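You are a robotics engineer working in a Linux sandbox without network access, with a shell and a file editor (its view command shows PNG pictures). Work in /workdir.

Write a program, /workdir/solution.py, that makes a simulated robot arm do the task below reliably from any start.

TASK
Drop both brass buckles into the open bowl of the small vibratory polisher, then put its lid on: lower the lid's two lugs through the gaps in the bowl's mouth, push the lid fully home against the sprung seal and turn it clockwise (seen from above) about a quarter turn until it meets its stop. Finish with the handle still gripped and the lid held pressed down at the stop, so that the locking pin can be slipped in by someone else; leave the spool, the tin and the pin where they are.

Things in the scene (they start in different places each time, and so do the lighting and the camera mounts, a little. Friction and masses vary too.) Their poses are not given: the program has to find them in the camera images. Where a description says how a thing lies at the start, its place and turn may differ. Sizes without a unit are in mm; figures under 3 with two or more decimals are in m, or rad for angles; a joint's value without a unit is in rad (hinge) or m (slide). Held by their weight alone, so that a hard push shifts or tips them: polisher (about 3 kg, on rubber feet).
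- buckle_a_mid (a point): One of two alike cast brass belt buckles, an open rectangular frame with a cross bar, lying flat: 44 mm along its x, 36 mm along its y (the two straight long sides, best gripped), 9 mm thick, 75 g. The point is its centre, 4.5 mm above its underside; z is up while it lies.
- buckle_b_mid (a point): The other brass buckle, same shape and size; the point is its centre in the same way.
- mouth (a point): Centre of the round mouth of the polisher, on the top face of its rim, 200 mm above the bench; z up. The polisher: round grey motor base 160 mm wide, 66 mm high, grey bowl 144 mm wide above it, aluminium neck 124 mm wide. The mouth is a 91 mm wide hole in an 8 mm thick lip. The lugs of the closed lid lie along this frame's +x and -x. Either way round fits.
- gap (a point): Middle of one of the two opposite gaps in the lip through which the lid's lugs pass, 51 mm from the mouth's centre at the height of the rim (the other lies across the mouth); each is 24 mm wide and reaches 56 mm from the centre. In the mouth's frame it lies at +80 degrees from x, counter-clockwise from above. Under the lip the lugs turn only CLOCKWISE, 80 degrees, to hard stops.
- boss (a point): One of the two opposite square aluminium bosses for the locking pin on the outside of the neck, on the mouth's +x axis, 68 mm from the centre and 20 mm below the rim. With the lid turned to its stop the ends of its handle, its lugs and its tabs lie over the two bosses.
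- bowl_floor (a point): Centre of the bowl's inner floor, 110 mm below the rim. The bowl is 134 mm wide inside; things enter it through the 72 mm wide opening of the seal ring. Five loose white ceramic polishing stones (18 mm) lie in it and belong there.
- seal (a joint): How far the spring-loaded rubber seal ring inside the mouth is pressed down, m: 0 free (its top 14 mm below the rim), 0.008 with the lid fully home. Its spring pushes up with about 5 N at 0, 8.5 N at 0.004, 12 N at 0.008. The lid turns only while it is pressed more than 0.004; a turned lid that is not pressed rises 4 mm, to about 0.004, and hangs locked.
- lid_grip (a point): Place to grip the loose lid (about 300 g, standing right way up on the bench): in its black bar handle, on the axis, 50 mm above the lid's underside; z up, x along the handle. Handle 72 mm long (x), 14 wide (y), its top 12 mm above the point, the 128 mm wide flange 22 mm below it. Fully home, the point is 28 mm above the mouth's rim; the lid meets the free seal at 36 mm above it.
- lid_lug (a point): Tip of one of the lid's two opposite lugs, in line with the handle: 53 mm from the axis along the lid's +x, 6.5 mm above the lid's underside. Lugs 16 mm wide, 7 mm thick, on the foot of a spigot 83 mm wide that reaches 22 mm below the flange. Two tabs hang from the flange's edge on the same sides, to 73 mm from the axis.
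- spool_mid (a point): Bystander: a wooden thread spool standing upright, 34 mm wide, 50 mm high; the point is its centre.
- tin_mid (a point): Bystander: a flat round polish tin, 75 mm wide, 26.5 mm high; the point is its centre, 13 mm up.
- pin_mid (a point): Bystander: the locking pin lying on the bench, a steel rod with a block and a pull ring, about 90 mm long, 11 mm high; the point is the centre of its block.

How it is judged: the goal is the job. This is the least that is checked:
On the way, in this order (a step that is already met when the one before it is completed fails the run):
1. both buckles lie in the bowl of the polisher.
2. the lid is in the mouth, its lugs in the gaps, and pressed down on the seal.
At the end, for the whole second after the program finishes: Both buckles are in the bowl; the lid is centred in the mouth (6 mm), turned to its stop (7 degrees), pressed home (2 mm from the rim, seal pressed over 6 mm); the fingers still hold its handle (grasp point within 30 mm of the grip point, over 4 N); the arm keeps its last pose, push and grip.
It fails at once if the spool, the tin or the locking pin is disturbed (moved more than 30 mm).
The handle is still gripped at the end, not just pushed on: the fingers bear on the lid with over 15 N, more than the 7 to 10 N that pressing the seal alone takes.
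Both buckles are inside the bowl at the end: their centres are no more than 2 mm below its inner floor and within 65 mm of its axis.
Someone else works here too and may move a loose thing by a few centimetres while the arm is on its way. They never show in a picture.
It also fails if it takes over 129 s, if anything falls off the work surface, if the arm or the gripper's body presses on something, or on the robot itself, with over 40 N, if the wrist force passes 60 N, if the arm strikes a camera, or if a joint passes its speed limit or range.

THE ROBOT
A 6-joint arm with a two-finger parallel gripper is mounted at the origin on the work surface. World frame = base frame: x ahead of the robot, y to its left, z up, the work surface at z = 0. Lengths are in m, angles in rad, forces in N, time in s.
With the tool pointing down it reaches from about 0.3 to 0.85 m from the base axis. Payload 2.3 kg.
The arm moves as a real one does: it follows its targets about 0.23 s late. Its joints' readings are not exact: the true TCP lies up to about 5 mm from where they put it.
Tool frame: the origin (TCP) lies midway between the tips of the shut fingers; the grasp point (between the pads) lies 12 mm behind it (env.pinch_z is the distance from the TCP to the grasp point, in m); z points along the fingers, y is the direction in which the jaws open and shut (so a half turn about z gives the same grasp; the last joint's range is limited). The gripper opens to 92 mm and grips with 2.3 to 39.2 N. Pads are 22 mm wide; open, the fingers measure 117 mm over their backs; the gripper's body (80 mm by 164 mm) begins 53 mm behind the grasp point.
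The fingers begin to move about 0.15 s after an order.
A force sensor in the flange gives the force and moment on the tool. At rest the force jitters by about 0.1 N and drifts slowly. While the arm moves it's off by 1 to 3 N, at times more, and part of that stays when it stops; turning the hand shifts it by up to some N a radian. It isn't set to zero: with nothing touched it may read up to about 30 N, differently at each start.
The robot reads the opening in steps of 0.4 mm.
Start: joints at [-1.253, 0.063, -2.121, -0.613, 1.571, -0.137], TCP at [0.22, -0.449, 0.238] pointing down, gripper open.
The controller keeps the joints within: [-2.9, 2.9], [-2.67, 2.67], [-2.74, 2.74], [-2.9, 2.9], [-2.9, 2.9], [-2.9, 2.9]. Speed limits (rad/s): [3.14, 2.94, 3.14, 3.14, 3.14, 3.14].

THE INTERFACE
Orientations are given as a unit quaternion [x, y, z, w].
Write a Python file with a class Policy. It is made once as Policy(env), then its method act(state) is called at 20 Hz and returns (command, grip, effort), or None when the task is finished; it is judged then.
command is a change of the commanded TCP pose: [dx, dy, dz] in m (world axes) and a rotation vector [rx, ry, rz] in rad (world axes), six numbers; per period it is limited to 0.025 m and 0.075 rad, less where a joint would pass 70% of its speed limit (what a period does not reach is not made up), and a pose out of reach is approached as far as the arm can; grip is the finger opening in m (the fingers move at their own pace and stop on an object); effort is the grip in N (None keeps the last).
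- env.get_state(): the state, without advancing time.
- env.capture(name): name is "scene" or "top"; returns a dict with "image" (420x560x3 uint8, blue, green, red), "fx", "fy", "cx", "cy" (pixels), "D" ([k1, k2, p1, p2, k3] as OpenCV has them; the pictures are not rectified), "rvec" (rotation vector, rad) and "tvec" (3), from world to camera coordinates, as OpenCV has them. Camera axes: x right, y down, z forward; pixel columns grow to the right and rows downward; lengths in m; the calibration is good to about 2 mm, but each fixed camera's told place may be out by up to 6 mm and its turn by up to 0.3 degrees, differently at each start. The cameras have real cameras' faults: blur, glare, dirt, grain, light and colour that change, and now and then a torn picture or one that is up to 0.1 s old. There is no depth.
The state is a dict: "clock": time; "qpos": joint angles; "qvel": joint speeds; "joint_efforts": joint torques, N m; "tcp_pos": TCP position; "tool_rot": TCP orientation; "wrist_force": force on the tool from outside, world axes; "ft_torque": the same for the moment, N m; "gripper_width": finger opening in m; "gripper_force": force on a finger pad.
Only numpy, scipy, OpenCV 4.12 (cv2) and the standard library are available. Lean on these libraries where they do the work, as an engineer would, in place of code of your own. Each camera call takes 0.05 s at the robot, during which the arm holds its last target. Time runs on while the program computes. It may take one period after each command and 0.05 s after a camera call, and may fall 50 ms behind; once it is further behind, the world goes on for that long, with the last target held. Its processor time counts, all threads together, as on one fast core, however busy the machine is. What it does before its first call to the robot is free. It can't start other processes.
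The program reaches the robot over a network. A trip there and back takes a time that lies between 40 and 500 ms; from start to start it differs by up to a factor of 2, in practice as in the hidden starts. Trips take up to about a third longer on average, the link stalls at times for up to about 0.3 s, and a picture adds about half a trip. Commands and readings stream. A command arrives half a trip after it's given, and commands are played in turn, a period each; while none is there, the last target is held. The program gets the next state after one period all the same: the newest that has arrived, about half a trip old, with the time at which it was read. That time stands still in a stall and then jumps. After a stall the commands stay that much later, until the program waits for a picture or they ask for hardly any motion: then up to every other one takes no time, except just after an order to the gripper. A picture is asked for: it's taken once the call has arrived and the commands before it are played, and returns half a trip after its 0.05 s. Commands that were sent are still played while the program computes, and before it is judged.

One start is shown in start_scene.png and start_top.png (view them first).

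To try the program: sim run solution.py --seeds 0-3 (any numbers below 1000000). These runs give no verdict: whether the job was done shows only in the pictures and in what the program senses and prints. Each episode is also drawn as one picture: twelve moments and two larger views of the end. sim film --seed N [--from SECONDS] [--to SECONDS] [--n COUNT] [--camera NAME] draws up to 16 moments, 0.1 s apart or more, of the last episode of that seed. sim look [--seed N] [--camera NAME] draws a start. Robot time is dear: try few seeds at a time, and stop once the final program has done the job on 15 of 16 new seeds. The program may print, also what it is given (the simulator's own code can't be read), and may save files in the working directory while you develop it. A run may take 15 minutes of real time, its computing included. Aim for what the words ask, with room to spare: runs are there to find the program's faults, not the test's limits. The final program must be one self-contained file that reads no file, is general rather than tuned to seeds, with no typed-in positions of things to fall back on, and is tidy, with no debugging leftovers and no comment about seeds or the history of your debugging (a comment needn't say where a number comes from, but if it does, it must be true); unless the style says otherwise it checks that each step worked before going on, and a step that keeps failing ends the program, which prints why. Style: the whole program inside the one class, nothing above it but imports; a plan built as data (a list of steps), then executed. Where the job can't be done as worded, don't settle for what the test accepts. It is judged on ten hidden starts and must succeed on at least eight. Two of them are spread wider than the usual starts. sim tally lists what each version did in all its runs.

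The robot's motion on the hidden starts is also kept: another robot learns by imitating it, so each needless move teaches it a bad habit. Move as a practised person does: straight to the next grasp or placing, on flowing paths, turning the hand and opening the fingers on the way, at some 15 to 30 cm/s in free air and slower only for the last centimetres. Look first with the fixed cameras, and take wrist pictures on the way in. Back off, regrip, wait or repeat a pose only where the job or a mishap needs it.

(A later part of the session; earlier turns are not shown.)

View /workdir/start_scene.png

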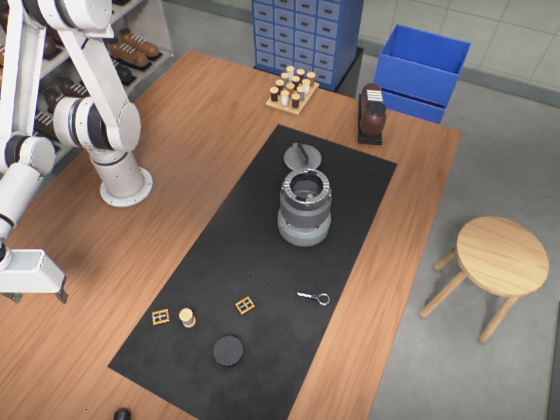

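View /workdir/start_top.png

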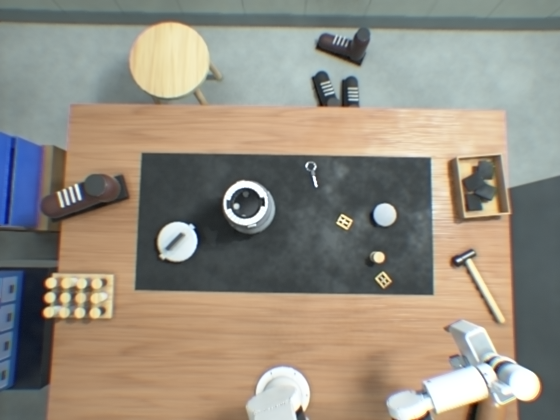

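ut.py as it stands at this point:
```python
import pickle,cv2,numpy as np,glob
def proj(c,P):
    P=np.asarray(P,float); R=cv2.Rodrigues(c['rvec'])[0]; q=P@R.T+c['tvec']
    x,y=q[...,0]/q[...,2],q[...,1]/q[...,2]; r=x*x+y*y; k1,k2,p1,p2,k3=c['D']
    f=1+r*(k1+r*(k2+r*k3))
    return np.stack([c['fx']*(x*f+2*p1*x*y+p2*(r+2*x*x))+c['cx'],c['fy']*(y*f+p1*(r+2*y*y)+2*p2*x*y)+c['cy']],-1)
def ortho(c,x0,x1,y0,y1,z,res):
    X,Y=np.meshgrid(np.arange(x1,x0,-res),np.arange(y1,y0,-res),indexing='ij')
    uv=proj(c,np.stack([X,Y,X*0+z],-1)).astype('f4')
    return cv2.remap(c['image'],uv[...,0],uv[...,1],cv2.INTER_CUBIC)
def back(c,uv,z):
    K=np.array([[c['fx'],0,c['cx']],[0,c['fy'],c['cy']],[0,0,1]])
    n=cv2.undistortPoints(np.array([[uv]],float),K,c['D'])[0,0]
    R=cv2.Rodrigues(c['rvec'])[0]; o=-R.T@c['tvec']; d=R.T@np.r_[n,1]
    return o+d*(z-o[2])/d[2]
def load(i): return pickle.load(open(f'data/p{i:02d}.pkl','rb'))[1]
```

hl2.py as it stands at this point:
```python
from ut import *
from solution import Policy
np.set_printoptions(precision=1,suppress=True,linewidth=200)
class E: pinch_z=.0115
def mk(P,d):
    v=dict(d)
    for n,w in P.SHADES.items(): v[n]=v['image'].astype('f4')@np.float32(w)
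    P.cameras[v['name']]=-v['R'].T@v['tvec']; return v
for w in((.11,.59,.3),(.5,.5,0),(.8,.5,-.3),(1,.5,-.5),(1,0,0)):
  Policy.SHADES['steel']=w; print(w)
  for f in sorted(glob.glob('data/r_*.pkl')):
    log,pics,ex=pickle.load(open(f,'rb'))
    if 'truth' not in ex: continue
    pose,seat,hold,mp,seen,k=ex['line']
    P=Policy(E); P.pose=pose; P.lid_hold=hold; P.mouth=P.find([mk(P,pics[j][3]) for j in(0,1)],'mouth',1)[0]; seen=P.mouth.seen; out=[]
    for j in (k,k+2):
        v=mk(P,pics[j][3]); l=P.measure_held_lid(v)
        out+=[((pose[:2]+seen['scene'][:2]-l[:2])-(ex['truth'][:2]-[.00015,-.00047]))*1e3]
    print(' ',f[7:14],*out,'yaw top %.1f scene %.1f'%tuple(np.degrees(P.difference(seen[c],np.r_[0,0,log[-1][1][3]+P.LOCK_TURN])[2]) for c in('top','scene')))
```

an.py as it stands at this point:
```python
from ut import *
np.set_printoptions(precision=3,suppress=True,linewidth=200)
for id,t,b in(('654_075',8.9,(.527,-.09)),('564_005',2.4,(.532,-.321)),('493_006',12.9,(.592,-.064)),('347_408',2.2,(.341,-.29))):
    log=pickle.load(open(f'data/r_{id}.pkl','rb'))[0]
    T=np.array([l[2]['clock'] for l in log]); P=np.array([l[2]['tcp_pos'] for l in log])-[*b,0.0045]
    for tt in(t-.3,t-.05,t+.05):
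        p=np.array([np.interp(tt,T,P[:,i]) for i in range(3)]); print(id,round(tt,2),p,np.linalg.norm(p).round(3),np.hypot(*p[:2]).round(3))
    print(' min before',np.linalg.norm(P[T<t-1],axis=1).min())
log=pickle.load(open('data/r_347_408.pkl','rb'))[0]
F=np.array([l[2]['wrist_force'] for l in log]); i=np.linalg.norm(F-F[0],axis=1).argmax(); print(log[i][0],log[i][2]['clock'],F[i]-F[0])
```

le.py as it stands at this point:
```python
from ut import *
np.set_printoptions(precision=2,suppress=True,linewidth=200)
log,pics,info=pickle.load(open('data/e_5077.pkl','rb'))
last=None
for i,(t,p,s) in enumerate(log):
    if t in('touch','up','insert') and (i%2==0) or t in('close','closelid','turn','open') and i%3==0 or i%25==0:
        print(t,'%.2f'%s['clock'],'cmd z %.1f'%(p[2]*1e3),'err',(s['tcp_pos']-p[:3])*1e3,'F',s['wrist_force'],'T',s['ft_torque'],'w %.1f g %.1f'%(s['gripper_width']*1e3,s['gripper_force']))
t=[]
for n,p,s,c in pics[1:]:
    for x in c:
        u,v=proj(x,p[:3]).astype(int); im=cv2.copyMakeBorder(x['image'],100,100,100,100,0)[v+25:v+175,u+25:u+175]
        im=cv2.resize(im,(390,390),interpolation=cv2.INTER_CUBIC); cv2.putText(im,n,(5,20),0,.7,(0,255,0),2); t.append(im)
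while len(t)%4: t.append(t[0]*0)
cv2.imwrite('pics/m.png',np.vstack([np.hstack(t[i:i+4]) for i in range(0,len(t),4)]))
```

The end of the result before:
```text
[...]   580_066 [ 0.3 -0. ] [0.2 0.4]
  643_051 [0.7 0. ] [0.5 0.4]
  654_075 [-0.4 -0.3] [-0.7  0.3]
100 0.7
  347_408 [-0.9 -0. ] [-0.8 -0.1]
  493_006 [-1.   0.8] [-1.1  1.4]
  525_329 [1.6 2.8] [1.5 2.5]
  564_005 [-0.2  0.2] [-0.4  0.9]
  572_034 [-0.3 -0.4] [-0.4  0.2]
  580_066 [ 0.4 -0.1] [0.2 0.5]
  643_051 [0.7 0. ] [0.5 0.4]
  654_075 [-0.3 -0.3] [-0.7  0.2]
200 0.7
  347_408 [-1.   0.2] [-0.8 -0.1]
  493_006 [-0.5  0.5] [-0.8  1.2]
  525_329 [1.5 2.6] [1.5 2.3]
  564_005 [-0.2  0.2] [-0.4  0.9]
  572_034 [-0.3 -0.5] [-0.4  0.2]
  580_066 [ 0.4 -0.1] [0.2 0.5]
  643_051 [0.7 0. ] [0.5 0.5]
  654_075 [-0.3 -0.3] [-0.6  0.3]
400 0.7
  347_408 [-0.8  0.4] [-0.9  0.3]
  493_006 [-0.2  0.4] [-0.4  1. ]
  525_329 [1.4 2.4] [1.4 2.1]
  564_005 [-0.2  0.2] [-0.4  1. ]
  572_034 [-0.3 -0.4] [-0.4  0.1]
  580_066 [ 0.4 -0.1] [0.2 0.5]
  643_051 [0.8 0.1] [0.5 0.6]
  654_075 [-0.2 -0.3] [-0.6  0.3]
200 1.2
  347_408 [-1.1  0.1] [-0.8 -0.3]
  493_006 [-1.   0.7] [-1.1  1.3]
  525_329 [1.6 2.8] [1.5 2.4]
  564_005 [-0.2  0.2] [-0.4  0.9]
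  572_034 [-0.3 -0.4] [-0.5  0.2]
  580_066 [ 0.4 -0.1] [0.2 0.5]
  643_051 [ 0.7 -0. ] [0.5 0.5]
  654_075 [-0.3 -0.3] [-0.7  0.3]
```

```bash
cd /workdir; cat > wood_tail.py <<'E'
_Q = Policy
class Policy(_Q):
    def drop_buckle(s,n):
        p=[(.27,-.22),(.50,-.54)][n-1]
        g=np.r_[p,s.pose[2]+.002,s.pose[3]+.3,s.pose[4]]; g[3]=np.clip(g[3],*s.yaw_range(g))
        yield from s.follow(s.route(g,rise=.04,fall=.04,load='buckle')); yield from s.settle(); yield from s.open_to(.062); s.dropped=n
        if n==2:
            yield from s.follow(s.route(s.start,rise=.07)); yield from s.settle(); s.tag='wood'; s.picture('top'); s.picture('scene')
        else: yield from s.follow(s.line(s.pose+[0,0,.1,0,0]))
    def line_up(s):
        yield from super().line_up()
        if 'inj' not in s.extra:
            k={347:0,643:1,580:2}.get(int(s.id[:3]),3); k={34:0,64:1,58:2,57:2}.get(int(s.id[:2]),3); h=s.heading(s.seat[3]); n=np.array([-h[1],h[0]])
            e=[np.r_[.008*n,0,0,0],np.r_[0,0,0,.13,0],np.r_[.005*(h-n),0,-.05,0],np.r_[.0038*h,0,0,0]][k]
            s.extra['inj']=e; s.true=s.seat.copy(); s.seat=s.seat+e; print('inject',k,e)
    def insert(s):
        yield from super().insert(); print('left over',((s.seat-s.true)*[1e3,1e3,0,57,0]).round(1))
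E
cat solution.py dbg_tail.py wood_tail.py > dbg.py; sim run dbg.py --seeds 130,116,120,1
```

```text
seed 130: ran (50.42 s, 0.73 s of it while the program computed)
  peaks (forces smoothed over 0.04 s; joint_speed as a share of its limit): {'wrist_N': 21.46, 'joint_speed': 0.47}; upsets: ['buckle_a was moved 34 mm at 2.3 s']
  printed:
    grasp buckle [ 3.410e-01 -2.900e-01  2.000e-03 -2.174e+00  0.000e+00] (0.062,) room 0.020
    The buckle has moved by 34 mm
     look buckle scene True dist 0.08 z 0.11 t 3.1
    grasp buckle [ 3.690e-01 -2.720e-01  2.000e-03 -2.171e+00  0.000e+00] (0.062,) room 0.023
     bench None -1.0 took 1.7
    id 347_408
    grasp buckle [ 0.525 -0.245 -0.    -0.795  0.   ] (0.062,) room 0.041
     look buckle scene False dist 0.03 z 0.06 t 13.3
     bench None -1.0 took 0.7
    grasp lid [ 0.491  0.031  0.039 -1.029  0.   ] (0.056,) room 0.239
     look lid scene False dist 0.02 z 0.09 t 27.9
    miss [-4.8 14.9] along -8.4
    inject 0 [-0.00757746  0.00256555  0.          0.          0.        ]
    The lid caught on the lip at a depth of 0.4 mm
    The lid caught on the lip at a depth of 0.4 mm
    left over [-0.8  1.8 -0.   0.   0. ]
    Done: the lid is held home at its stop.
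    survey 0.9 | pickfirstbuckle 6.9 | dropfirstbuckle 11.6 | picksecondbuckle 15.8 | dropsecondbuckle 25.1 | picklid 31.3 | linelidup 36.1 | insertlid 43.9 | presslidhome 45.0 | turnlid 47.8 | holdlid 48.7
    end load [ 2.84 -6.99 18.44  0.28  1.13  0.8 ] home err -0.5 z-home -0.2 left 1.0 grip 39.297412633895874 q6 1.39
seed 116: ran (54.89 s, 0.93 s of it while the program computed)
  peaks (forces smoothed over 0.04 s; joint_speed as a share of its limit): {'wrist_N': 23.57, 'joint_speed': 0.43}
  printed:
    grasp buckle [ 3.880e-01 -4.510e-01  2.000e-03 -2.562e+00  0.000e+00] (0.062,) room 0.032
     look buckle scene False dist 0.03 z 0.09 t 3.6
     bench None -1.0 took 1.8
    id 643_051
    grasp buckle [ 0.488 -0.22  -0.    -1.906  0.   ] (0.062,) room 0.012
     look buckle scene False dist 0.05 z 0.07 t 14.1
     bench None -1.0 took 0.7
    grasp lid [0.473 0.282 0.039 0.241 0.   ] (0.056,) room 0.114
     look lid scene False dist 0.03 z 0.09 t 29.6
    miss [-3.5 -1.8] along -3.1
    inject 1 [0.   0.   0.   0.13 0.  ]
    The lid caught on the lip at a depth of 4.2 mm
    The lid caught on the lip at a depth of 3.6 mm
    left over [-0.9  1.2 -0.   3.4  0. ]
    Done: the lid is held home at its stop.
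    survey 0.9 | pickfirstbuckle 7.4 | dropfirstbuckle 12.6 | picksecondbuckle 16.7 | dropsecondbuckle 26.0 | picklid 32.9 | linelidup 36.1 | insertlid 46.3 | presslidhome 48.0 | turnlid 52.3 | holdlid 53.3
    end load [-5.43  0.25 17.92  0.76 -0.3   0.55] home err -0.6 z-home 0.1 left -1.0 grip 39.08585965633392 q6 2.42
seed 120: ran (72.23 s, 1.1 s of it while the program computed)
  peaks (forces smoothed over 0.04 s; joint_speed as a share of its limit): {'wrist_N': 26.22, 'joint_speed': 0.39}
  printed:
    grasp buckle [ 0.544 -0.391  0.002 -1.234  0.   ] (0.062,) room 0.066
     look buckle scene False dist 0.06 z 0.10 t 3.3
     bench None -1.0 took 1.5
    id 580_066
    grasp buckle [ 0.471 -0.275 -0.    -0.507  0.   ] (0.06999999999999999,) room 0.036
     look buckle scene False dist 0.01 z 0.05 t 13.6
     bench None -1.0 took 0.5
    grasp lid [0.493 0.387 0.039 0.835 0.   ] (0.056,) room 0.160
     look lid scene False dist 0.04 z 0.09 t 28.2
    miss [-12.2  12.1] along -5.0
    inject 2 [ 0.00465028  0.00532681  0.         -0.05        0.        ]
    The lid caught on the lip at a depth of 0.4 mm
    The lid caught on the lip at a depth of 0.7 mm
    The lid caught on the lip at a depth of 3.3 mm
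    The lid caught on the lip at a depth of 1.1 mm
    The lid caught on the lip at a depth of 0.8 mm
    The lid caught on the lip at a depth of 0.9 mm
    The lid caught on the lip at a depth of 0.9 mm
    'insert lid' failed: the lugs do not pass the gaps; going back to 'line lid up'
    miss [-12.2  12.2] along -5.0
    left over [ 0.   0.1 -0.   0.1  0. ]
    Done: the lid is held home at its stop.
    survey 0.6 | pickfirstbuckle 6.7 | dropfirstbuckle 12.1 | picksecondbuckle 15.7 | dropsecondbuckle 24.3 | picklid 31.5 | linelidup 35.9 | linelidup 63.2 | insertlid 65.2 | presslidhome 66.2 | turnlid 69.7 | holdlid 70.7
    end load [ 0.85  5.31 15.67 -0.47  0.17  0.96] home err -0.1 z-home -0.1 left -2.4 grip 40.06179749965668 q6 1.66
seed 1: ran (48.18 s, 0.73 s of it while the program computed)
  peaks (forces smoothed over 0.04 s; joint_speed as a share of its limit): {'wrist_N': 17.17, 'joint_speed': 0.47}
  printed:
    grasp buckle [ 5.330e-01 -2.820e-01  2.000e-03 -2.595e+00  0.000e+00] (0.062,) room 0.039
     look buckle scene False dist 0.07 z 0.10 t 3.2
     bench None -1.0 took 1.5
    id 525_329
    grasp buckle [ 0.492 -0.107 -0.    -1.273  0.   ] (0.062,) room 0.033
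     look buckle scene False dist 0.02 z 0.05 t 13.3
     bench None -1.0 took 0.5
    grasp lid [ 0.477  0.094  0.039 -0.922  0.   ] (0.056,) room 0.073
     look lid scene False dist 0.03 z 0.09 t 27.6
    miss [-15.5  17.2] along -10.8
    inject 3 [-0.0019458   0.00326403  0.          0.          0.        ]
    The lid caught on the lip at a depth of 1.4 mm
    left over [-0.5  0.1 -0.   0.   0. ]
    Done: the lid is held home at its stop.
    survey 0.7 | pickfirstbuckle 6.6 | dropfirstbuckle 11.8 | picksecondbuckle 15.5 | dropsecondbuckle 24.7 | picklid 30.8 | linelidup 36.4 | insertlid 41.6 | presslidhome 43.1 | turnlid 45.6 | holdlid 46.6
    end load [ 7.86 -5.06 13.97  0.02  1.93  0.46] home err -0.4 z-home -0.3 left 0.6 grip 39.18599545955658 q6 1.99
seed 1 drawn, picture: /workdir/pics/film_28_1.png
seed 116 drawn, picture: /workdir/pics/film_28_116.png
seed 120 drawn, picture: /workdir/pics/film_28_120.png
seed 130 drawn, picture: /workdir/pics/film_28_130.png
4 run
```

```bash
cd /workdir; python3 - <<'E'
from ut import *
np.set_printoptions(precision=3,suppress=True,linewidth=200)
log,pics,ex=pickle.load(open('data/r_525_329.pkl','rb'))
for t,p,s,g in log[::6]:
    if 15<s['clock']<38: print(t[:10],'%.1f'%s['clock'],p,s['tcp_pos']-p[:3],s['qpos'].round(2),np.abs(s['qvel']).max().round(2))
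E
```

```text
pick secon 15.0 [ 0.492 -0.107 -0.001 -1.273  0.   ] [ 0.009 -0.008  0.001] [-0.35  0.78 -2.23 -1.44  1.56  0.92] 0.01
pick secon 15.3 [ 0.492 -0.107 -0.001 -1.273  0.   ] [ 0.009 -0.007 -0.   ] [-0.35  0.78 -2.23 -1.44  1.56  0.92] 0.01
drop secon 15.6 [ 0.492 -0.107  0.021 -1.273  0.   ] [ 0.009 -0.007 -0.022] [-0.35  0.78 -2.23 -1.44  1.56  0.92] 0.0
drop secon 15.9 [ 0.493 -0.159  0.065 -1.237  0.   ] [ 0.008  0.045 -0.065] [-0.35  0.78 -2.23 -1.44  1.56  0.92] 0.13
drop secon 16.2 [ 0.495 -0.243  0.075 -1.179  0.   ] [ 0.007  0.121 -0.036] [-0.37  0.65 -2.24 -1.31  1.56  0.89] 0.55
drop secon 16.6 [ 0.496 -0.327  0.077 -1.121  0.   ] [ 0.008  0.138 -0.009] [-0.48  0.58 -2.17 -1.18  1.56  0.73] 0.61
drop secon 16.9 [ 0.498 -0.41   0.075 -1.063  0.   ] [0.008 0.139 0.002] [-0.61  0.6  -2.05 -1.08  1.56  0.55] 0.55
drop secon 17.1 [ 0.499 -0.494  0.065 -1.005  0.   ] [0.008 0.145 0.013] [-0.71  0.66 -1.9  -0.99  1.56  0.4 ] 0.58
drop secon 17.4 [ 0.5   -0.54   0.037 -0.973  0.   ] [0.009 0.106 0.038] [-0.81  0.76 -1.7  -0.89  1.56  0.24] 0.72
drop secon 17.8 [ 0.5   -0.54   0.011 -0.973  0.   ] [0.011 0.026 0.05 ] [-0.88  0.89 -1.47 -0.8   1.56  0.11] 0.68
drop secon 18.1 [ 0.5   -0.54   0.001 -0.973  0.   ] [ 0.01  -0.004  0.029] [-0.91  0.99 -1.37 -0.79  1.56  0.07] 0.22
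drop secon 18.3 [ 0.5   -0.54   0.001 -0.973  0.   ] [ 0.009 -0.007  0.009] [-0.91  1.04 -1.36 -0.82  1.56  0.06] 0.1
drop secon 18.6 [ 0.5   -0.54   0.001 -0.973  0.   ] [ 0.009 -0.007  0.001] [-0.91  1.05 -1.35 -0.84  1.56  0.06] 0.02
drop secon 18.9 [ 0.5   -0.54   0.001 -0.973  0.   ] [ 0.009 -0.008  0.   ] [-0.91  1.05 -1.35 -0.84  1.56  0.06] 0.0
drop secon 19.2 [ 0.5   -0.54   0.001 -0.973  0.   ] [ 0.009 -0.007 -0.   ] [-0.91  1.05 -1.35 -0.84  1.56  0.06] 0.0
drop secon 19.6 [ 0.5   -0.54   0.001 -0.973  0.   ] [ 0.009 -0.007 -0.   ] [-0.91  1.05 -1.35 -0.84  1.56  0.06] 0.0
drop secon 19.9 [ 0.5   -0.54   0.001 -0.973  0.   ] [ 0.009 -0.007 -0.   ] [-0.91  1.05 -1.35 -0.84  1.56  0.06] 0.0
drop secon 20.1 [ 0.5   -0.54   0.001 -0.973  0.   ] [ 0.009 -0.008 -0.   ] [-0.91  1.05 -1.35 -0.84  1.56  0.06] 0.0
drop secon 20.4 [ 0.5   -0.54   0.046 -0.973  0.   ] [ 0.009 -0.008 -0.045] [-0.91  1.05 -1.35 -0.84  1.56  0.06] 0.0
drop secon 20.8 [ 0.464 -0.528  0.113 -0.992  0.   ] [ 0.045 -0.019 -0.106] [-0.91  1.04 -1.35 -0.83  1.56  0.06] 0.18
drop secon 21.1 [ 0.396 -0.506  0.154 -1.026  0.   ] [ 0.111 -0.042 -0.088] [-0.91  0.92 -1.37 -0.73  1.56  0.06] 0.57
drop secon 21.4 [ 0.325 -0.483  0.191 -1.062  0.   ] [ 0.133 -0.049 -0.067] [-0.96  0.73 -1.55 -0.71  1.56  0.04] 0.71
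drop secon 21.6 [ 0.263 -0.463  0.219 -1.094  0.   ] [ 0.129 -0.048 -0.056] [-1.02  0.53 -1.75 -0.72  1.56  0.01] 0.66
drop secon 21.9 [ 0.234 -0.453  0.232 -1.109  0.   ] [ 0.087 -0.035 -0.032] [-1.1   0.34 -1.92 -0.7   1.56 -0.04] 0.63
drop secon 22.2 [ 0.221 -0.449  0.238 -1.115  0.   ] [ 0.045 -0.02  -0.012] [-1.18  0.19 -2.03 -0.66  1.56 -0.08] 0.33
drop secon 22.5 [ 0.219 -0.449  0.238 -1.116  0.   ] [ 0.022 -0.012 -0.005] [-1.22  0.12 -2.07 -0.63  1.56 -0.11] 0.13
drop secon 22.9 [ 0.219 -0.449  0.238 -1.116  0.   ] [ 0.011 -0.008 -0.001] [-1.24  0.1  -2.09 -0.62  1.56 -0.12] 0.04
drop secon 23.1 [ 0.219 -0.449  0.238 -1.116  0.   ] [ 0.009 -0.008 -0.001] [-1.24  0.09 -2.09 -0.62  1.56 -0.12] 0.0
drop secon 23.4 [ 0.219 -0.449  0.238 -1.116  0.   ] [ 0.009 -0.007 -0.   ] [-1.24  0.09 -2.09 -0.62  1.56 -0.12] 0.0
drop secon 23.8 [ 0.219 -0.449  0.238 -1.116  0.   ] [ 0.009 -0.007 -0.   ] [-1.24  0.09 -2.09 -0.62  1.56 -0.12] 0.0
pick lid 24.8 [ 0.229 -0.43   0.234 -1.109  0.   ] [-0.    -0.026  0.004] [-1.24  0.09 -2.09 -0.62  1.56 -0.12] 0.0
pick lid 25.1 [ 0.262 -0.359  0.219 -1.084  0.   ] [-0.033 -0.095  0.019] [-1.24  0.09 -2.1  -0.62  1.56 -0.12] 0.08
pick lid 25.4 [ 0.297 -0.285  0.201 -1.058  0.   ] [-0.049 -0.13   0.027] [-1.17  0.04 -2.19 -0.66  1.56 -0.07] 0.42
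pick lid 25.7 [ 0.332 -0.211  0.183 -1.031  0.   ] [-0.053 -0.138  0.031] [-1.05 -0.03 -2.31 -0.71  1.56  0.03] 0.5
pick lid 26.0 [ 0.367 -0.137  0.164 -1.005  0.   ] [-0.053 -0.139  0.033] [-0.88 -0.07 -2.42 -0.78  1.56  0.17] 0.6
pick lid 26.3 [ 0.402 -0.064  0.144 -0.979  0.   ] [-0.053 -0.139  0.036] [-0.69 -0.05 -2.49 -0.87  1.56  0.33] 0.66
pick lid 26.6 [ 0.437  0.009  0.12  -0.953  0.   ] [-0.054 -0.142  0.041] [-0.5   0.01 -2.52 -0.96  1.56  0.5 ] 0.67
pick lid 26.9 [ 0.464  0.066  0.098 -0.932  0.   ] [-0.047 -0.123  0.041] [-0.3   0.14 -2.5  -1.06  1.56  0.68] 0.64
pick lid 27.8 [ 0.474  0.087  0.085 -0.925  0.   ] [-0.    -0.025  0.011] [-0.01  0.41 -2.36 -1.19  1.56  0.92] 0.03
pick lid 28.0 [ 0.477  0.094  0.055 -0.922  0.   ] [-0.002 -0.03   0.039] [-0.01  0.41 -2.35 -1.19  1.56  0.93] 0.09
pick lid 28.4 [ 0.477  0.094  0.041 -0.922  0.   ] [ 0.008 -0.011  0.034] [ 0.03  0.5  -2.32 -1.24  1.56  0.96] 0.37
pick lid 28.6 [ 0.477  0.094  0.039 -0.922  0.   ] [ 0.008 -0.008  0.012] [ 0.04  0.58 -2.31 -1.32  1.57  0.96] 0.2
pick lid 28.9 [ 0.477  0.094  0.039 -0.922  0.   ] [ 0.009 -0.007  0.002] [ 0.04  0.62 -2.31 -1.36  1.57  0.96] 0.08
pick lid 29.2 [ 0.477  0.094  0.039 -0.922  0.   ] [ 0.009 -0.007  0.   ] [ 0.04  0.63 -2.31 -1.37  1.57  0.96] 0.01
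pick lid 29.5 [ 0.477  0.094  0.039 -0.922  0.   ] [ 0.009 -0.007 -0.   ] [ 0.04  0.63 -2.31 -1.37  1.57  0.96] 0.0
pick lid 29.8 [ 0.477  0.094  0.039 -0.922  0.   ] [ 0.009 -0.007 -0.   ] [ 0.04  0.63 -2.31 -1.37  1.57  0.96] 0.0
pick lid 30.1 [ 0.477  0.094  0.039 -0.922  0.   ] [ 0.009 -0.007 -0.   ] [ 0.04  0.63 -2.31 -1.37  1.57  0.96] 0.0
pick lid 30.4 [ 0.477  0.094  0.039 -0.922  0.   ] [ 0.009 -0.007 -0.   ] [ 0.04  0.63 -2.31 -1.37  1.57  0.96] 0.0
pick lid 30.8 [ 0.477  0.094  0.039 -0.922  0.   ] [ 0.009 -0.007 -0.   ] [ 0.04  0.63 -2.31 -1.37  1.57  0.96] 0.14
line lid u 31.1 [ 0.477  0.094  0.07  -0.919  0.   ] [ 0.009 -0.008 -0.032] [ 0.04  0.63 -2.31 -1.37  1.57  0.96] 0.0
line lid u 31.4 [ 0.479  0.103  0.151 -0.801  0.   ] [ 0.006 -0.017 -0.111] [ 0.04  0.62 -2.31 -1.36  1.57  0.96] 0.25
line lid u 31.6 [ 0.484  0.129  0.218 -0.468  0.   ] [ 0.    -0.041 -0.133] [ 0.04  0.46 -2.31 -1.19  1.57  0.95] 0.91
line lid u 31.9 [ 0.49   0.157  0.252 -0.113  0.   ] [ 0.    -0.055 -0.084] [ 0.07  0.23 -2.23 -0.88  1.57  0.79] 0.95
line lid u 32.2 [0.496 0.185 0.272 0.243 0.   ] [-0.    -0.057 -0.048] [ 0.12  0.12 -2.12 -0.67  1.56  0.52] 0.98
line lid u 32.5 [0.501 0.212 0.283 0.598 0.   ] [-0.001 -0.057 -0.028] [ 0.17  0.1  -2.02 -0.55  1.56  0.21] 1.01
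line lid u 32.8 [0.507 0.24  0.29  0.954 0.   ] [-0.002 -0.059 -0.016] [ 0.22  0.1  -1.95 -0.49  1.56 -0.08] 1.02
line lid u 33.1 [0.513 0.268 0.292 1.31  0.   ] [-0.002 -0.056 -0.006] [ 0.27  0.13 -1.88 -0.45  1.57 -0.41] 1.03
line lid u 33.5 [0.518 0.295 0.29  1.665 0.   ] [-0.002 -0.056  0.   ] [ 0.31  0.17 -1.82 -0.42  1.57 -0.73] 1.04
line lid u 33.8 [0.523 0.316 0.287 1.935 0.   ] [-0.    -0.05   0.005] [ 0.36  0.21 -1.76 -0.41  1.57 -1.04] 1.04
line lid u 34.0 [0.525 0.325 0.284 2.054 0.   ] [ 0.003 -0.033  0.005] [ 0.39  0.25 -1.71 -0.41  1.57 -1.33] 0.91
line lid u 34.4 [0.525 0.329 0.283 2.104 0.   ] [ 0.006 -0.019  0.003] [ 0.42  0.29 -1.68 -0.4   1.57 -1.54] 0.44
line lid u 34.6 [0.525 0.33  0.283 2.108 0.   ] [ 0.008 -0.011  0.001] [ 0.43  0.31 -1.66 -0.4   1.57 -1.63] 0.21
line lid u 34.9 [0.525 0.33  0.283 2.108 0.   ] [ 0.009 -0.008 -0.   ] [ 0.43  0.31 -1.66 -0.4   1.57 -1.67] 0.05
line lid u 35.2 [0.525 0.33  0.283 2.108 0.   ] [ 0.009 -0.008 -0.   ] [ 0.43  0.31 -1.65 -0.4   1.57 -1.68] 0.0
line lid u 35.5 [0.525 0.33  0.283 2.108 0.   ] [ 0.009 -0.008 -0.   ] [ 0.43  0.31 -1.65 -0.4   1.57 -1.68] 0.0
line lid u 35.8 [0.525 0.33  0.283 2.108 0.   ] [ 0.009 -0.008 -0.   ] [ 0.43  0.31 -1.65 -0.4   1.57 -1.68] 0.0
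insert lid 36.7 [0.514 0.343 0.266 2.108 0.   ] [ 0.02  -0.02   0.017] [ 0.43  0.31 -1.65 -0.4   1.57 -1.68] 0.0
insert lid 37.0 [0.508 0.35  0.248 2.108 0.   ] [ 0.026 -0.025  0.035] [ 0.44  0.32 -1.66 -0.41  1.57 -1.67] 0.15
insert lid 37.3 [0.508 0.35  0.238 2.108 0.   ] [ 0.013 -0.012  0.022] [ 0.46  0.33 -1.71 -0.47  1.57 -1.64] 0.2
insert lid 37.6 [0.508 0.35  0.236 2.108 0.   ] [ 0.009 -0.008  0.008] [ 0.47  0.35 -1.73 -0.52  1.57 -1.64] 0.11
insert lid 37.9 [0.508 0.35  0.233 2.108 0.   ] [ 0.009 -0.008  0.004] [ 0.47  0.36 -1.75 -0.55  1.57 -1.63] 0.04
```

```bash
cd /workdir; cat > kin.py <<'E'
from ut import *
from scipy.optimize import least_squares
D=[]
for f in glob.glob('data/r_*.pkl'):
    for t,p,s,g in pickle.load(open(f,'rb'))[0][::3]:
        if abs(p[4])<1e-3 and abs(s['qpos'][4]-1.57)<.02: D.append([np.hypot(*s['tcp_pos'][:2]),s['tcp_pos'][2],*s['qpos'][1:4]])
D=np.array(D); D=D[np.abs(D[:,2]-D[:,3]*0+D[:,3]*0)<9]; print(D.min(0),D.max(0))
f=lambda x,r,z:((np.sqrt(r*r-.069**2)-x[0])**2+(z-x[1])**2-x[2])/x[3]
r=least_squares(lambda x:f(x,D[:,0],D[:,1])-np.cos(D[:,3]),[.1,0,.4,.4],loss='soft_l1',f_scale=.005); x=r.x; print(x,np.median(abs(r.fun)))
for z in(0,.05,.1,.15,.2,.25,.3,.35):
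    print(z,[round(float(np.hypot(x[0]+np.sqrt(max(x[2]+x[3]*np.cos(q)-(z-x[1])**2,0)),.069)),3) for q in(2.74,2.68,0.3)])
E
python3 kin.py; cat > wd.py <<'E'
exec(open('hl2.py').read().split('for w in')[0])
t=[]
for id in('347_408','643_051','580_066','525_329'):
    log,pics,ex=pickle.load(open(f'data/r_{id}.pkl','rb')); w=[p[3] for p in pics if p[0]=='wood']
    for p in((.28,-.23),(.51,-.55)):
        for sh in((.11,.59,.3),(-1,1.5,-.5),(-.6,2,-1),(-1,1,0),(-.5,1.5,-.5)):
            Policy.SHADES['grey']=sh; P=Policy(E); vs=[mk(P,d) for d in w]
            print(id,p,sh,*['%s %.2f'%(a*[1e3,1e3,57],b) for a,b in(P.locate(v,'buckle',p,.03) for v in vs)])
        t+=[ortho(v,p[0]-.06,p[0]+.06,p[1]-.06,p[1]+.06,.008,.0004)[:300,:300] for v in vs]
cv2.imwrite('pics/m.png',np.vstack([np.hstack(t[i:i+4]) for i in range(0,len(t),4)]))
E
python3 wd.py
```

View /workdir/pics/m.png

```text
[ 3.58338966e-01 -2.68070080e-03 -3.30300579e-01 -2.73817805e+00
 -2.02579340e+00] [ 0.74817648  0.31983319  1.05593599 -1.34631602 -0.29093923]
[0.21165801 0.05758948 0.23608687 0.23433802] 0.0016519194953185379
0 [0.349, 0.37, 0.89]
0.05 [0.361, 0.38, 0.892]
0.1 [0.355, 0.375, 0.891]
0.15 [0.328, 0.352, 0.886]
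0.2 [0.233, 0.297, 0.877]
0.25 [0.223, 0.223, 0.865]
0.3 [0.223, 0.223, 0.848]
0.35 [0.223, 0.223, 0.826]
347_408 (0.28, -0.23) (0.11, 0.59, 0.3) [ 280.3 -225.5   71.9] 0.89 [ 273.7 -227.    71.9] 0.85
347_408 (0.28, -0.23) (-1, 1.5, -0.5) [ 281.7 -226.7   72.3] 0.25 [ 273.4 -227.3   72.2] 0.63
347_408 (0.28, -0.23) (-0.6, 2, -1) [ 280.3 -225.6   72.1] 0.81 [ 273.4 -227.1   71.8] 0.77
347_408 (0.28, -0.23) (-1, 1, 0) [ 281.2 -226.9   63.9] 0.20 [ 273.6 -227.4   72.7] 0.60
347_408 (0.28, -0.23) (-0.5, 1.5, -0.5) [ 280.3 -225.6   71.8] 0.84 [ 273.5 -227.1   71.8] 0.81
347_408 (0.51, -0.55) (0.11, 0.59, 0.3) [ 500.9 -543.6  151. ] 0.77 [ 494.2 -544.2  150.9] 0.94
347_408 (0.51, -0.55) (-1, 1.5, -0.5) [ 501.1 -540.1  151.8] 0.15 [ 493.9 -544.5  151.6] 0.83
347_408 (0.51, -0.55) (-0.6, 2, -1) [ 501.  -543.4  150.8] 0.66 [ 494.1 -544.1  151.2] 0.92
347_408 (0.51, -0.55) (-1, 1, 0) [ 499.9 -541.9  149.7] 0.09 [ 493.8 -544.6  151.2] 0.81
347_408 (0.51, -0.55) (-0.5, 1.5, -0.5) [ 501.  -543.6  150.9] 0.70 [ 494.1 -544.3  150.9] 0.93
643_051 (0.28, -0.23) (0.11, 0.59, 0.3) [ 276.6 -221.2   49.9] 0.71 [ 281.3 -232.7   50.7] 0.88
643_051 (0.28, -0.23) (-1, 1.5, -0.5) [ 277.4 -220.2   39. ] 0.08 [ 281.4 -232.9   50.6] 0.73
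643_051 (0.28, -0.23) (-0.6, 2, -1) [ 276.9 -220.8   49.1] 0.57 [ 281.4 -232.7   50.4] 0.85
643_051 (0.28, -0.23) (-1, 1, 0) [ 297.1 -242.5   53.6] 0.08 [ 281.3 -233.1   50.9] 0.68
643_051 (0.28, -0.23) (-0.5, 1.5, -0.5) [ 276.8 -221.    49.6] 0.61 [ 281.3 -232.8   50.4] 0.87
643_051 (0.51, -0.55) (0.11, 0.59, 0.3) [ 507.  -537.8   87.6] 0.66 [ 510.6 -549.2   88.1] 0.89
643_051 (0.51, -0.55) (-1, 1.5, -0.5) [ 504.6 -537.8   75.3] 0.09 [ 510.6 -549.3   88.4] 0.83
643_051 (0.51, -0.55) (-0.6, 2, -1) [ 507.1 -537.7   87.4] 0.52 [ 510.7 -549.    88.3] 0.92
643_051 (0.51, -0.55) (-1, 1, 0) [ 478.3 -569.2   22.6] 0.07 [ 510.7 -549.4   88.1] 0.77
643_051 (0.51, -0.55) (-0.5, 1.5, -0.5) [ 507.  -537.7   87.6] 0.56 [ 510.7 -549.1   88.2] 0.92
580_066 (0.28, -0.23) (0.11, 0.59, 0.3) [ 276.5 -230.6  126.1] 0.85 [ 277.1 -226.6  126.4] 0.84
580_066 (0.28, -0.23) (-1, 1.5, -0.5) [ 276.2 -232.2  127.2] 0.17 [ 277.  -226.8  125.3] 0.70
580_066 (0.28, -0.23) (-0.6, 2, -1) [ 276.8 -230.6  126.9] 0.76 [ 277.  -226.5  126.4] 0.84
580_066 (0.28, -0.23) (-1, 1, 0) [ 275.4 -233.   131.1] 0.17 [ 276.9 -227.   125.3] 0.68
580_066 (0.28, -0.23) (-0.5, 1.5, -0.5) [ 276.8 -230.7  126.8] 0.79 [ 277.  -226.5  126.3] 0.84
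580_066 (0.51, -0.55) (0.11, 0.59, 0.3) [ 493.7 -552.3   74.7] 0.78 [ 492.3 -548.2   74.5] 0.56
580_066 (0.51, -0.55) (-1, 1.5, -0.5) [ 494.  -550.    83.7] 0.11 [ 492.7 -549.1   75. ] 0.47
580_066 (0.51, -0.55) (-0.6, 2, -1) [ 493.8 -552.2   74.4] 0.67 [ 492.5 -548.3   75.3] 0.57
580_066 (0.51, -0.55) (-1, 1, 0) [ 495.6 -551.2   84.1] 0.09 [ 490.  -564.7  125.5] 0.42
580_066 (0.51, -0.55) (-0.5, 1.5, -0.5) [ 493.8 -552.3   74.5] 0.71 [ 492.5 -548.4   75.2] 0.58
525_329 (0.28, -0.23) (0.11, 0.59, 0.3) [ 274.3 -225.9   47.9] 0.80 [ 282.8 -232.9   47.5] 0.87
525_329 (0.28, -0.23) (-1, 1.5, -0.5) [ 276.3 -224.4   54.5] 0.15 [ 282.9 -233.2   47.9] 0.68
525_329 (0.28, -0.23) (-0.6, 2, -1) [ 274.9 -225.1   48.7] 0.69 [ 282.9 -232.7   47.2] 0.83
525_329 (0.28, -0.23) (-1, 1, 0) [ 297.9 -247.3  145.6] 0.11 [ 282.7 -233.4   48. ] 0.65
525_329 (0.28, -0.23) (-0.5, 1.5, -0.5) [ 274.8 -225.2   48.9] 0.73 [ 282.9 -232.8   47.5] 0.85
525_329 (0.51, -0.55) (0.11, 0.59, 0.3) [ 503.8 -533.7  123.8] 0.73 [ 511.9 -541.6  124.1] 0.92
525_329 (0.51, -0.55) (-1, 1.5, -0.5) [ 503.7 -530.8  126.2] 0.12 [ 511.8 -542.   123.8] 0.77
525_329 (0.51, -0.55) (-0.6, 2, -1) [ 503.8 -533.4  123.2] 0.59 [ 511.8 -541.7  123.8] 0.89
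525_329 (0.51, -0.55) (-1, 1, 0) [ 505.1 -535.   131.6] 0.09 [ 511.7 -542.2  124.4] 0.71
525_329 (0.51, -0.55) (-0.5, 1.5, -0.5) [ 503.8 -533.5  123.2] 0.64 [ 511.8 -541.7  124. ] 0.91
```

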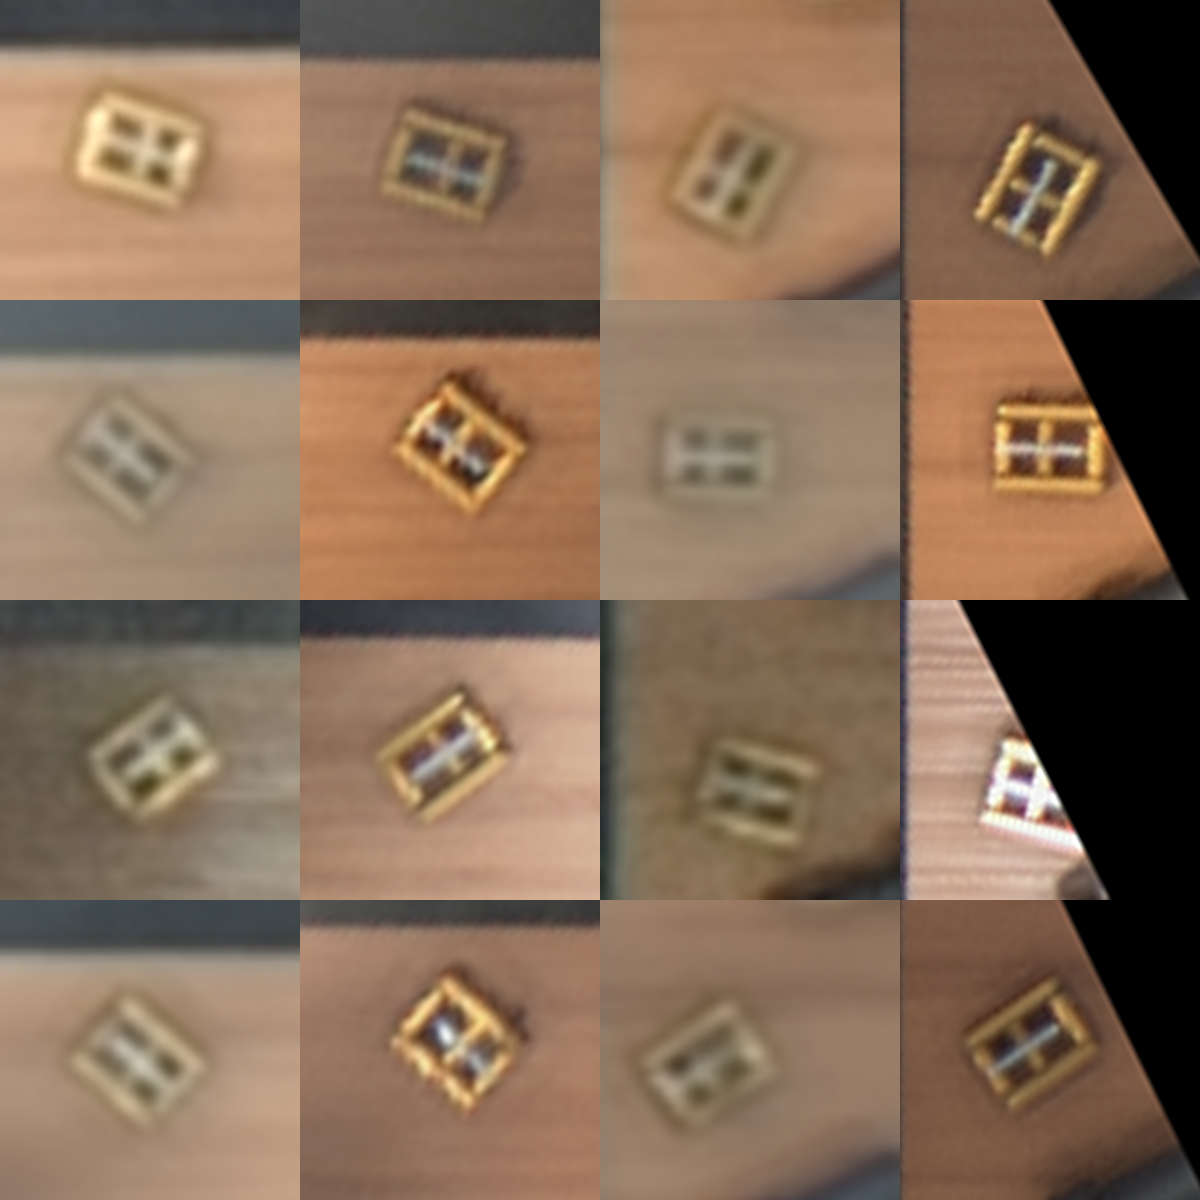

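```bash
cd /workdir; cat > lv.py <<'E'
from ut import *
np.set_printoptions(precision=1,suppress=True,linewidth=200)
for id in ('580_066','643_051','347_408','525_329'):
  log,pics,ex=pickle.load(open(f'data/r_{id}.pkl','rb'))
  L=[l for l in log if l[0]=='insert lid']; true=ex['line'][1] ; print(id,ex['inj'])
  W=lambda s:np.r_[s['wrist_force'],s['ft_torque']+np.cross([0,0,.19],s['wrist_force'])]
  f=W(L[0][2]); h=np.array([[np.cos(true[3]),np.sin(true[3])],[-np.sin(true[3]),np.cos(true[3])]])
  for t,p,s,g in L[::2]:
    w=W(s)-f
    if w[2]>4 and s['clock']<58: print(' %.2f'%s['clock'],'off',h@(p[:2]-true[:2])*1e3,'yaw %.1f'%np.degrees(p[3]-true[3]),'d %.1f'%((.2+ex['line'][2]['height']-s['tcp_pos'][2])*1e3),'F',w[:3],'lever',h@np.array([-w[4],w[3]])/w[2]*1e3)
E
python3 lv.py
```

```text
580_066 [ 0.   0.   0.  -0.1  0. ]
 37.33 off [ 4.9 -5. ] yaw -2.9 d 0.4 F [-1.7 -0.9  5.4] lever [ 61.3 -33.9]
 37.43 off [ 4.9 -5. ] yaw -2.9 d 0.5 F [-1.5 -1.2  5.4] lever [ 69.  -24.5]
 37.52 off [ 4.9 -5. ] yaw -2.9 d 0.5 F [-1.7 -1.8  7.6] lever [ 52.2 -27. ]
 37.63 off [ 4.9 -5. ] yaw -2.9 d 0.7 F [-2.  -1.9  9.6] lever [ 46.7 -19. ]
 37.73 off [ 4.9 -5. ] yaw -2.9 d 0.8 F [-2.4 -1.2 12.6] lever [ 35.4 -11.3]
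 37.84 off [ 4.9 -5. ] yaw -2.9 d 0.9 F [-2.8 -1.6 13.5] lever [ 41.7 -14. ]
 37.93 off [ 4.9 -5. ] yaw -2.9 d 0.9 F [-2.6 -1.4 13.3] lever [ 39.1 -11.4]
 38.03 off [ 4.9 -5. ] yaw -2.9 d 0.7 F [ 1.7 -0.3  9. ] lever [ 45.8 -30.3]
 38.14 off [ 4.9 -5. ] yaw -2.9 d 0.4 F [ 1.1 -1.3  4.4] lever [ 88.2 -27. ]
 40.02 off [ 1.6 -3.8] yaw -2.9 d 0.6 F [-0.6 -0.3  4.2] lever [ 68.7 -14.5]
 40.12 off [ 1.6 -3.8] yaw -2.9 d 0.7 F [-0.6  0.   4.7] lever [61.5 -7.8]
 40.23 off [ 1.6 -3.8] yaw -2.9 d 0.8 F [-0.7  0.3  6.3] lever [ 48.1 -13.6]
 40.33 off [ 1.6 -3.8] yaw -2.9 d 1.0 F [-1.6 -0.2  9.3] lever [ 44.1 -16.5]
 40.43 off [ 1.6 -3.8] yaw -2.9 d 1.2 F [-2.1 -1.2 13. ] lever [ 43.6 -19.6]
 40.51 off [ 1.6 -3.8] yaw -2.9 d 1.2 F [-2.  -1.1 13.6] lever [ 41.2 -21.9]
 40.63 off [ 1.6 -3.8] yaw -2.9 d 1.2 F [-1.7 -1.3 14. ] lever [ 43.1 -20.9]
 40.73 off [ 1.6 -3.8] yaw -2.9 d 1.2 F [-0.4 -1.2 13.2] lever [ 46.5 -22.4]
 40.83 off [ 1.6 -3.8] yaw -2.9 d 0.8 F [ 1.1 -1.2  6.9] lever [ 61.7 -35.8]
 43.23 off [-1.9 -3.8] yaw -2.9 d 3.7 F [-5.1 -2.4  8.8] lever [61.8  8.5]
 43.32 off [-1.9 -3.8] yaw -2.9 d 4.0 F [-6.4 -2.4 11.6] lever [56. 20.]
 43.43 off [-1.9 -3.8] yaw -2.9 d 4.2 F [-7.4 -2.  13.3] lever [46.8 17.3]
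 43.54 off [-1.9 -3.8] yaw -2.9 d 4.2 F [-7.7 -2.3 13.3] lever [51.9 13.9]
 43.62 off [-1.9 -3.8] yaw -2.9 d 4.2 F [-8.  -2.2 13.3] lever [51.4  9.3]
 43.73 off [-1.9 -3.8] yaw -2.9 d 4.2 F [-7.7 -2.2 13.4] lever [52.5 14.4]
 43.83 off [-1.9 -3.8] yaw -2.9 d 4.2 F [-7.3 -2.5 13.2] lever [51.2  3.4]
 46.13 off [-3.3 -4.4] yaw 1.1 d 1.1 F [-0.2 -0.9  5.8] lever [22.6  8.3]
 46.23 off [-3.3 -4.4] yaw 1.1 d 1.0 F [-0.4 -1.3  5.1] lever [32.9 -9.2]
 46.33 off [-3.3 -4.4] yaw 1.1 d 1.0 F [-0.1 -1.5  5.9] lever [39.4 -7.6]
 46.42 off [-3.3 -4.4] yaw 1.1 d 1.2 F [-1.3 -1.   8.9] lever [ 12.  -15.4]
 46.53 off [-3.3 -4.4] yaw 1.1 d 1.3 F [-1.9 -1.3 12.4] lever [ 10.7 -15.8]
 46.63 off [-3.3 -4.4] yaw 1.1 d 1.4 F [-2.  -1.6 13.3] lever [ 15.5 -15.4]
 46.73 off [-3.3 -4.4] yaw 1.1 d 1.4 F [-2.1 -1.5 13.2] lever [ 13.  -18.1]
 46.83 off [-3.3 -4.4] yaw 1.1 d 1.2 F [ 2.1 -1.  10.1] lever [  6.1 -28.3]
 48.83 off [-6.7 -4.9] yaw 1.1 d 0.9 F [-0.2 -0.5  5.7] lever [12.3 -3.8]
 48.92 off [-6.7 -4.9] yaw 1.1 d 0.9 F [-0.  -0.7  5.3] lever [29.1 -5.1]
 49.03 off [-6.7 -4.9] yaw 1.1 d 1.0 F [-0.7 -0.5  7.2] lever [ 12.2 -20.7]
 49.13 off [-6.7 -4.9] yaw 1.1 d 1.1 F [-1.7 -0.7  9.8] lever [ 10.1 -21.4]
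 49.22 off [-6.7 -4.9] yaw 1.1 d 1.2 F [-2.3 -0.9 11.8] lever [  8.  -23.8]
 49.33 off [-6.7 -4.9] yaw 1.1 d 1.2 F [-2.4 -0.4 12. ] lever [ -0.3 -23.4]
 49.43 off [-6.7 -4.9] yaw 1.1 d 1.2 F [ 0.1 -0.2 10.6] lever [ -5.  -22.8]
 49.52 off [-6.7 -4.9] yaw 1.1 d 0.9 F [ 1.  -1.   4.6] lever [ 32.8 -46.8]
 51.42 off [-6.7 -4.9] yaw 1.1 d 0.9 F [ 0.1 -0.3  4.8] lever [10.4  3.1]
 51.53 off [-6.7 -4.9] yaw 1.1 d 0.9 F [-0.6 -0.7  5.8] lever [ 17.9 -20. ]
 51.62 off [-6.7 -4.9] yaw 1.1 d 1.0 F [-1.1 -0.3  7.4] lever [  4.4 -24.9]
 51.72 off [-6.7 -4.9] yaw 1.1 d 1.1 F [-2.  -0.4 10.2] lever [  3.5 -25.2]
 51.83 off [-6.7 -4.9] yaw 1.1 d 1.2 F [-2.7 -0.8 12.7] lever [  4.3 -25.7]
 51.93 off [-6.7 -4.9] yaw 1.1 d 1.2 F [-2.2 -0.8 13.3] lever [  3.9 -16.5]
 52.02 off [-6.7 -4.9] yaw 1.1 d 1.2 F [-1.6 -0.9 12.7] lever [  4.9 -20.3]
 52.13 off [-6.7 -4.9] yaw 1.1 d 0.9 F [ 2.  -1.2  6.8] lever [ 28.1 -22.9]
 54.03 off [-6.7 -4.9] yaw 1.1 d 0.9 F [-1.7 -1.   5.9] lever [ 21.3 -37.6]
 54.12 off [-6.7 -4.9] yaw 1.1 d 0.9 F [-0.7 -1.6  4.8] lever [ 54.9 -29.9]
 54.23 off [-6.7 -4.9] yaw 1.1 d 0.9 F [-0.9 -1.4  6.5] lever [ 35.1 -25.3]
 54.28 off [-6.7 -4.9] yaw 1.1 d 1.0 F [-1.4 -1.4  7.3] lever [ 29.4 -34. ]
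 54.28 off [-6.7 -4.9] yaw 1.1 d 1.0 F [-1.4 -1.4  7.3] lever [ 29.4 -34. ]
 54.53 off [-6.7 -4.9] yaw 1.1 d 1.2 F [-2.9 -1.1 12.8] lever [  7.7 -26.6]
 54.63 off [-6.7 -4.9] yaw 1.1 d 1.3 F [-3.1 -1.2 13.7] lever [  7.2 -26.6]
 54.74 off [-6.7 -4.9] yaw 1.1 d 1.3 F [-3.1 -1.3 13.4] lever [  9.8 -27.7]
 54.82 off [-6.7 -4.9] yaw 1.1 d 1.2 F [-0.5 -1.2 12.9] lever [  7.4 -28.9]
 54.93 off [-6.7 -4.9] yaw 1.1 d 0.9 F [ 1.3 -0.8  5.6] lever [ 16.6 -30.3]
643_051 [0.  0.  0.  0.1 0. ]
 38.57 off [0. 0.] yaw 7.4 d 4.2 F [-0.6 -0.7  4.4] lever [-36.5   5.2]
 38.67 off [0. 0.] yaw 7.4 d 4.3 F [-0.7 -0.5  5.2] lever [-27.3   0.2]
 38.77 off [0. 0.] yaw 7.4 d 4.5 F [1.2 0.2 4.2] lever [14.2  8.9]
 38.87 off [0. 0.] yaw 7.4 d 4.7 F [0.7 0.1 7.1] lever [14.3  8.4]
 38.97 off [0. 0.] yaw 7.4 d 5.0 F [-0.5  0.8 10. ] lever [26.8  2.2]
 39.07 off [0. 0.] yaw 7.4 d 5.3 F [-1.9  0.8 11.5] lever [27.6  6.1]
 39.15 off [0. 0.] yaw 7.4 d 5.4 F [-2.5  0.5 11.9] lever [24.6 11.1]
 39.25 off [0. 0.] yaw 7.4 d 5.4 F [-2.7  0.6 12.4] lever [27.  10.9]
 39.35 off [0. 0.] yaw 7.4 d 5.3 F [-0.   0.3  9.8] lever [30.8 22.7]
 42.27 off [-1.5 -0.1] yaw 11.4 d 3.6 F [-0.7  0.4  4.7] lever [  0.1 -24.8]
 42.37 off [-1.5 -0.1] yaw 11.4 d 3.7 F [-1.1 -0.1  7.5] lever [-19.2 -15.4]
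 42.47 off [-1.5 -0.1] yaw 11.4 d 3.7 F [-1.3 -0.2  9.3] lever [-21.6 -15. ]
 42.58 off [-1.5 -0.1] yaw 11.4 d 3.7 F [-1.8  0.5  9.4] lever [ -6.5 -14.9]
 42.67 off [-1.5 -0.1] yaw 11.4 d 3.7 F [-1.6  0.2 10. ] lever [-13.3 -16.9]
 42.77 off [-1.5 -0.1] yaw 11.4 d 3.8 F [-2.6  0.5 12.3] lever [-6.4 -8.5]
 42.88 off [-1.5 -0.1] yaw 11.4 d 3.8 F [-2.3  0.5 12.6] lever [-10.8 -15.7]
 42.97 off [-1.5 -0.1] yaw 11.4 d 3.8 F [-2.2  0.3 12.8] lever [-15.7 -15.1]
 43.07 off [-1.5 -0.1] yaw 11.4 d 3.8 F [ 0.8  0.9 10.2] lever [-1.8 -8.2]
347_408 [-0.  0.  0.  0.  0.]
 37.71 off [-0.  8.] yaw 0.0 d 0.4 F [ 0.1 -1.5  7.9] lever [-15.2  53. ]
 37.79 off [-0.  8.] yaw 0.0 d 0.3 F [-0.1 -0.8  6.4] lever [-30.9  61.2]
 37.91 off [-0.  8.] yaw 0.0 d 0.4 F [ 0.2 -1.5  9.3] lever [-26.9  51.9]
 38.01 off [-0.  8.] yaw 0.0 d 0.5 F [-0.2 -1.6  9.9] lever [-27.2  48.8]
 38.11 off [-0.  8.] yaw 0.0 d 0.5 F [-0.7 -1.9  9.9] lever [-22.3  42.8]
 38.21 off [-0.  8.] yaw 0.0 d 0.5 F [-1.1 -2.  12.1] lever [-17.4  38.8]
 38.28 off [-0.  8.] yaw 0.0 d 0.6 F [-1.3 -2.4 13.7] lever [-12.7  39.4]
 38.40 off [-0.  8.] yaw 0.0 d 0.6 F [-1.4 -2.1 13.4] lever [-17.2  40. ]
 38.51 off [-0.  8.] yaw 0.0 d 0.3 F [1.2 0.9 6.5] lever [-8.5 35.7]
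 40.38 off [1.5 4.9] yaw 0.0 d 0.4 F [-0.3 -0.3  6.2] lever [-31.2  64. ]
 40.51 off [1.5 4.9] yaw 0.0 d 0.4 F [-1.2 -0.4  7. ] lever [-0.  37.8]
 40.61 off [1.5 4.9] yaw 0.0 d 0.5 F [-1.1  0.   8.2] lever [-1.4 33.8]
 40.68 off [1.5 4.9] yaw 0.0 d 0.6 F [-1.1  0.2 10. ] lever [-4.4 33. ]
 40.79 off [1.5 4.9] yaw 0.0 d 0.6 F [-1.8 -0.2  9.8] lever [-0.4 30.1]
 40.88 off [1.5 4.9] yaw 0.0 d 0.7 F [-2.4 -1.4 13. ] lever [-4.6 33.8]
 41.01 off [1.5 4.9] yaw 0.0 d 0.8 F [-2.6 -1.4 15.1] lever [-12.   28.9]
 41.11 off [1.5 4.9] yaw 0.0 d 0.8 F [-2.2 -1.3 15.8] lever [-14.3  33. ]
 41.20 off [1.5 4.9] yaw 0.0 d 0.8 F [-1.3 -0.4 15.6] lever [-9.6 31.3]
 41.31 off [1.5 4.9] yaw 0.0 d 0.4 F [0.8 1.1 5.8] lever [-9.7 31.9]
525_329 [-0.  0.  0.  0.  0.]
 38.27 off [3.8 0. ] yaw 0.0 d 1.7 F [-0.3 -0.7  9.2] lever [21.4  1.8]
 38.37 off [3.8 0. ] yaw 0.0 d 1.8 F [-1.  -1.8 11.7] lever [ 29.4 -13.5]
 38.47 off [3.8 0. ] yaw 0.0 d 1.8 F [-1.2 -1.9 11.7] lever [ 29.3 -16.9]
 38.57 off [3.8 0. ] yaw 0.0 d 1.8 F [-1.1 -2.2 12.2] lever [ 33.1 -14. ]
 38.67 off [3.8 0. ] yaw 0.0 d 1.8 F [-1.3 -1.8 12.3] lever [26.7 -9.6]
 38.77 off [3.8 0. ] yaw 0.0 d 1.8 F [-1.3 -1.9 12.8] lever [25.8 -9.7]
 38.86 off [3.8 0. ] yaw 0.0 d 1.8 F [-0.7 -1.4 11.7] lever [ 31.9 -12.7]
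 38.97 off [3.8 0. ] yaw 0.0 d 1.5 F [1.9 0.6 5.4] lever [ 35.  -12.1]
```

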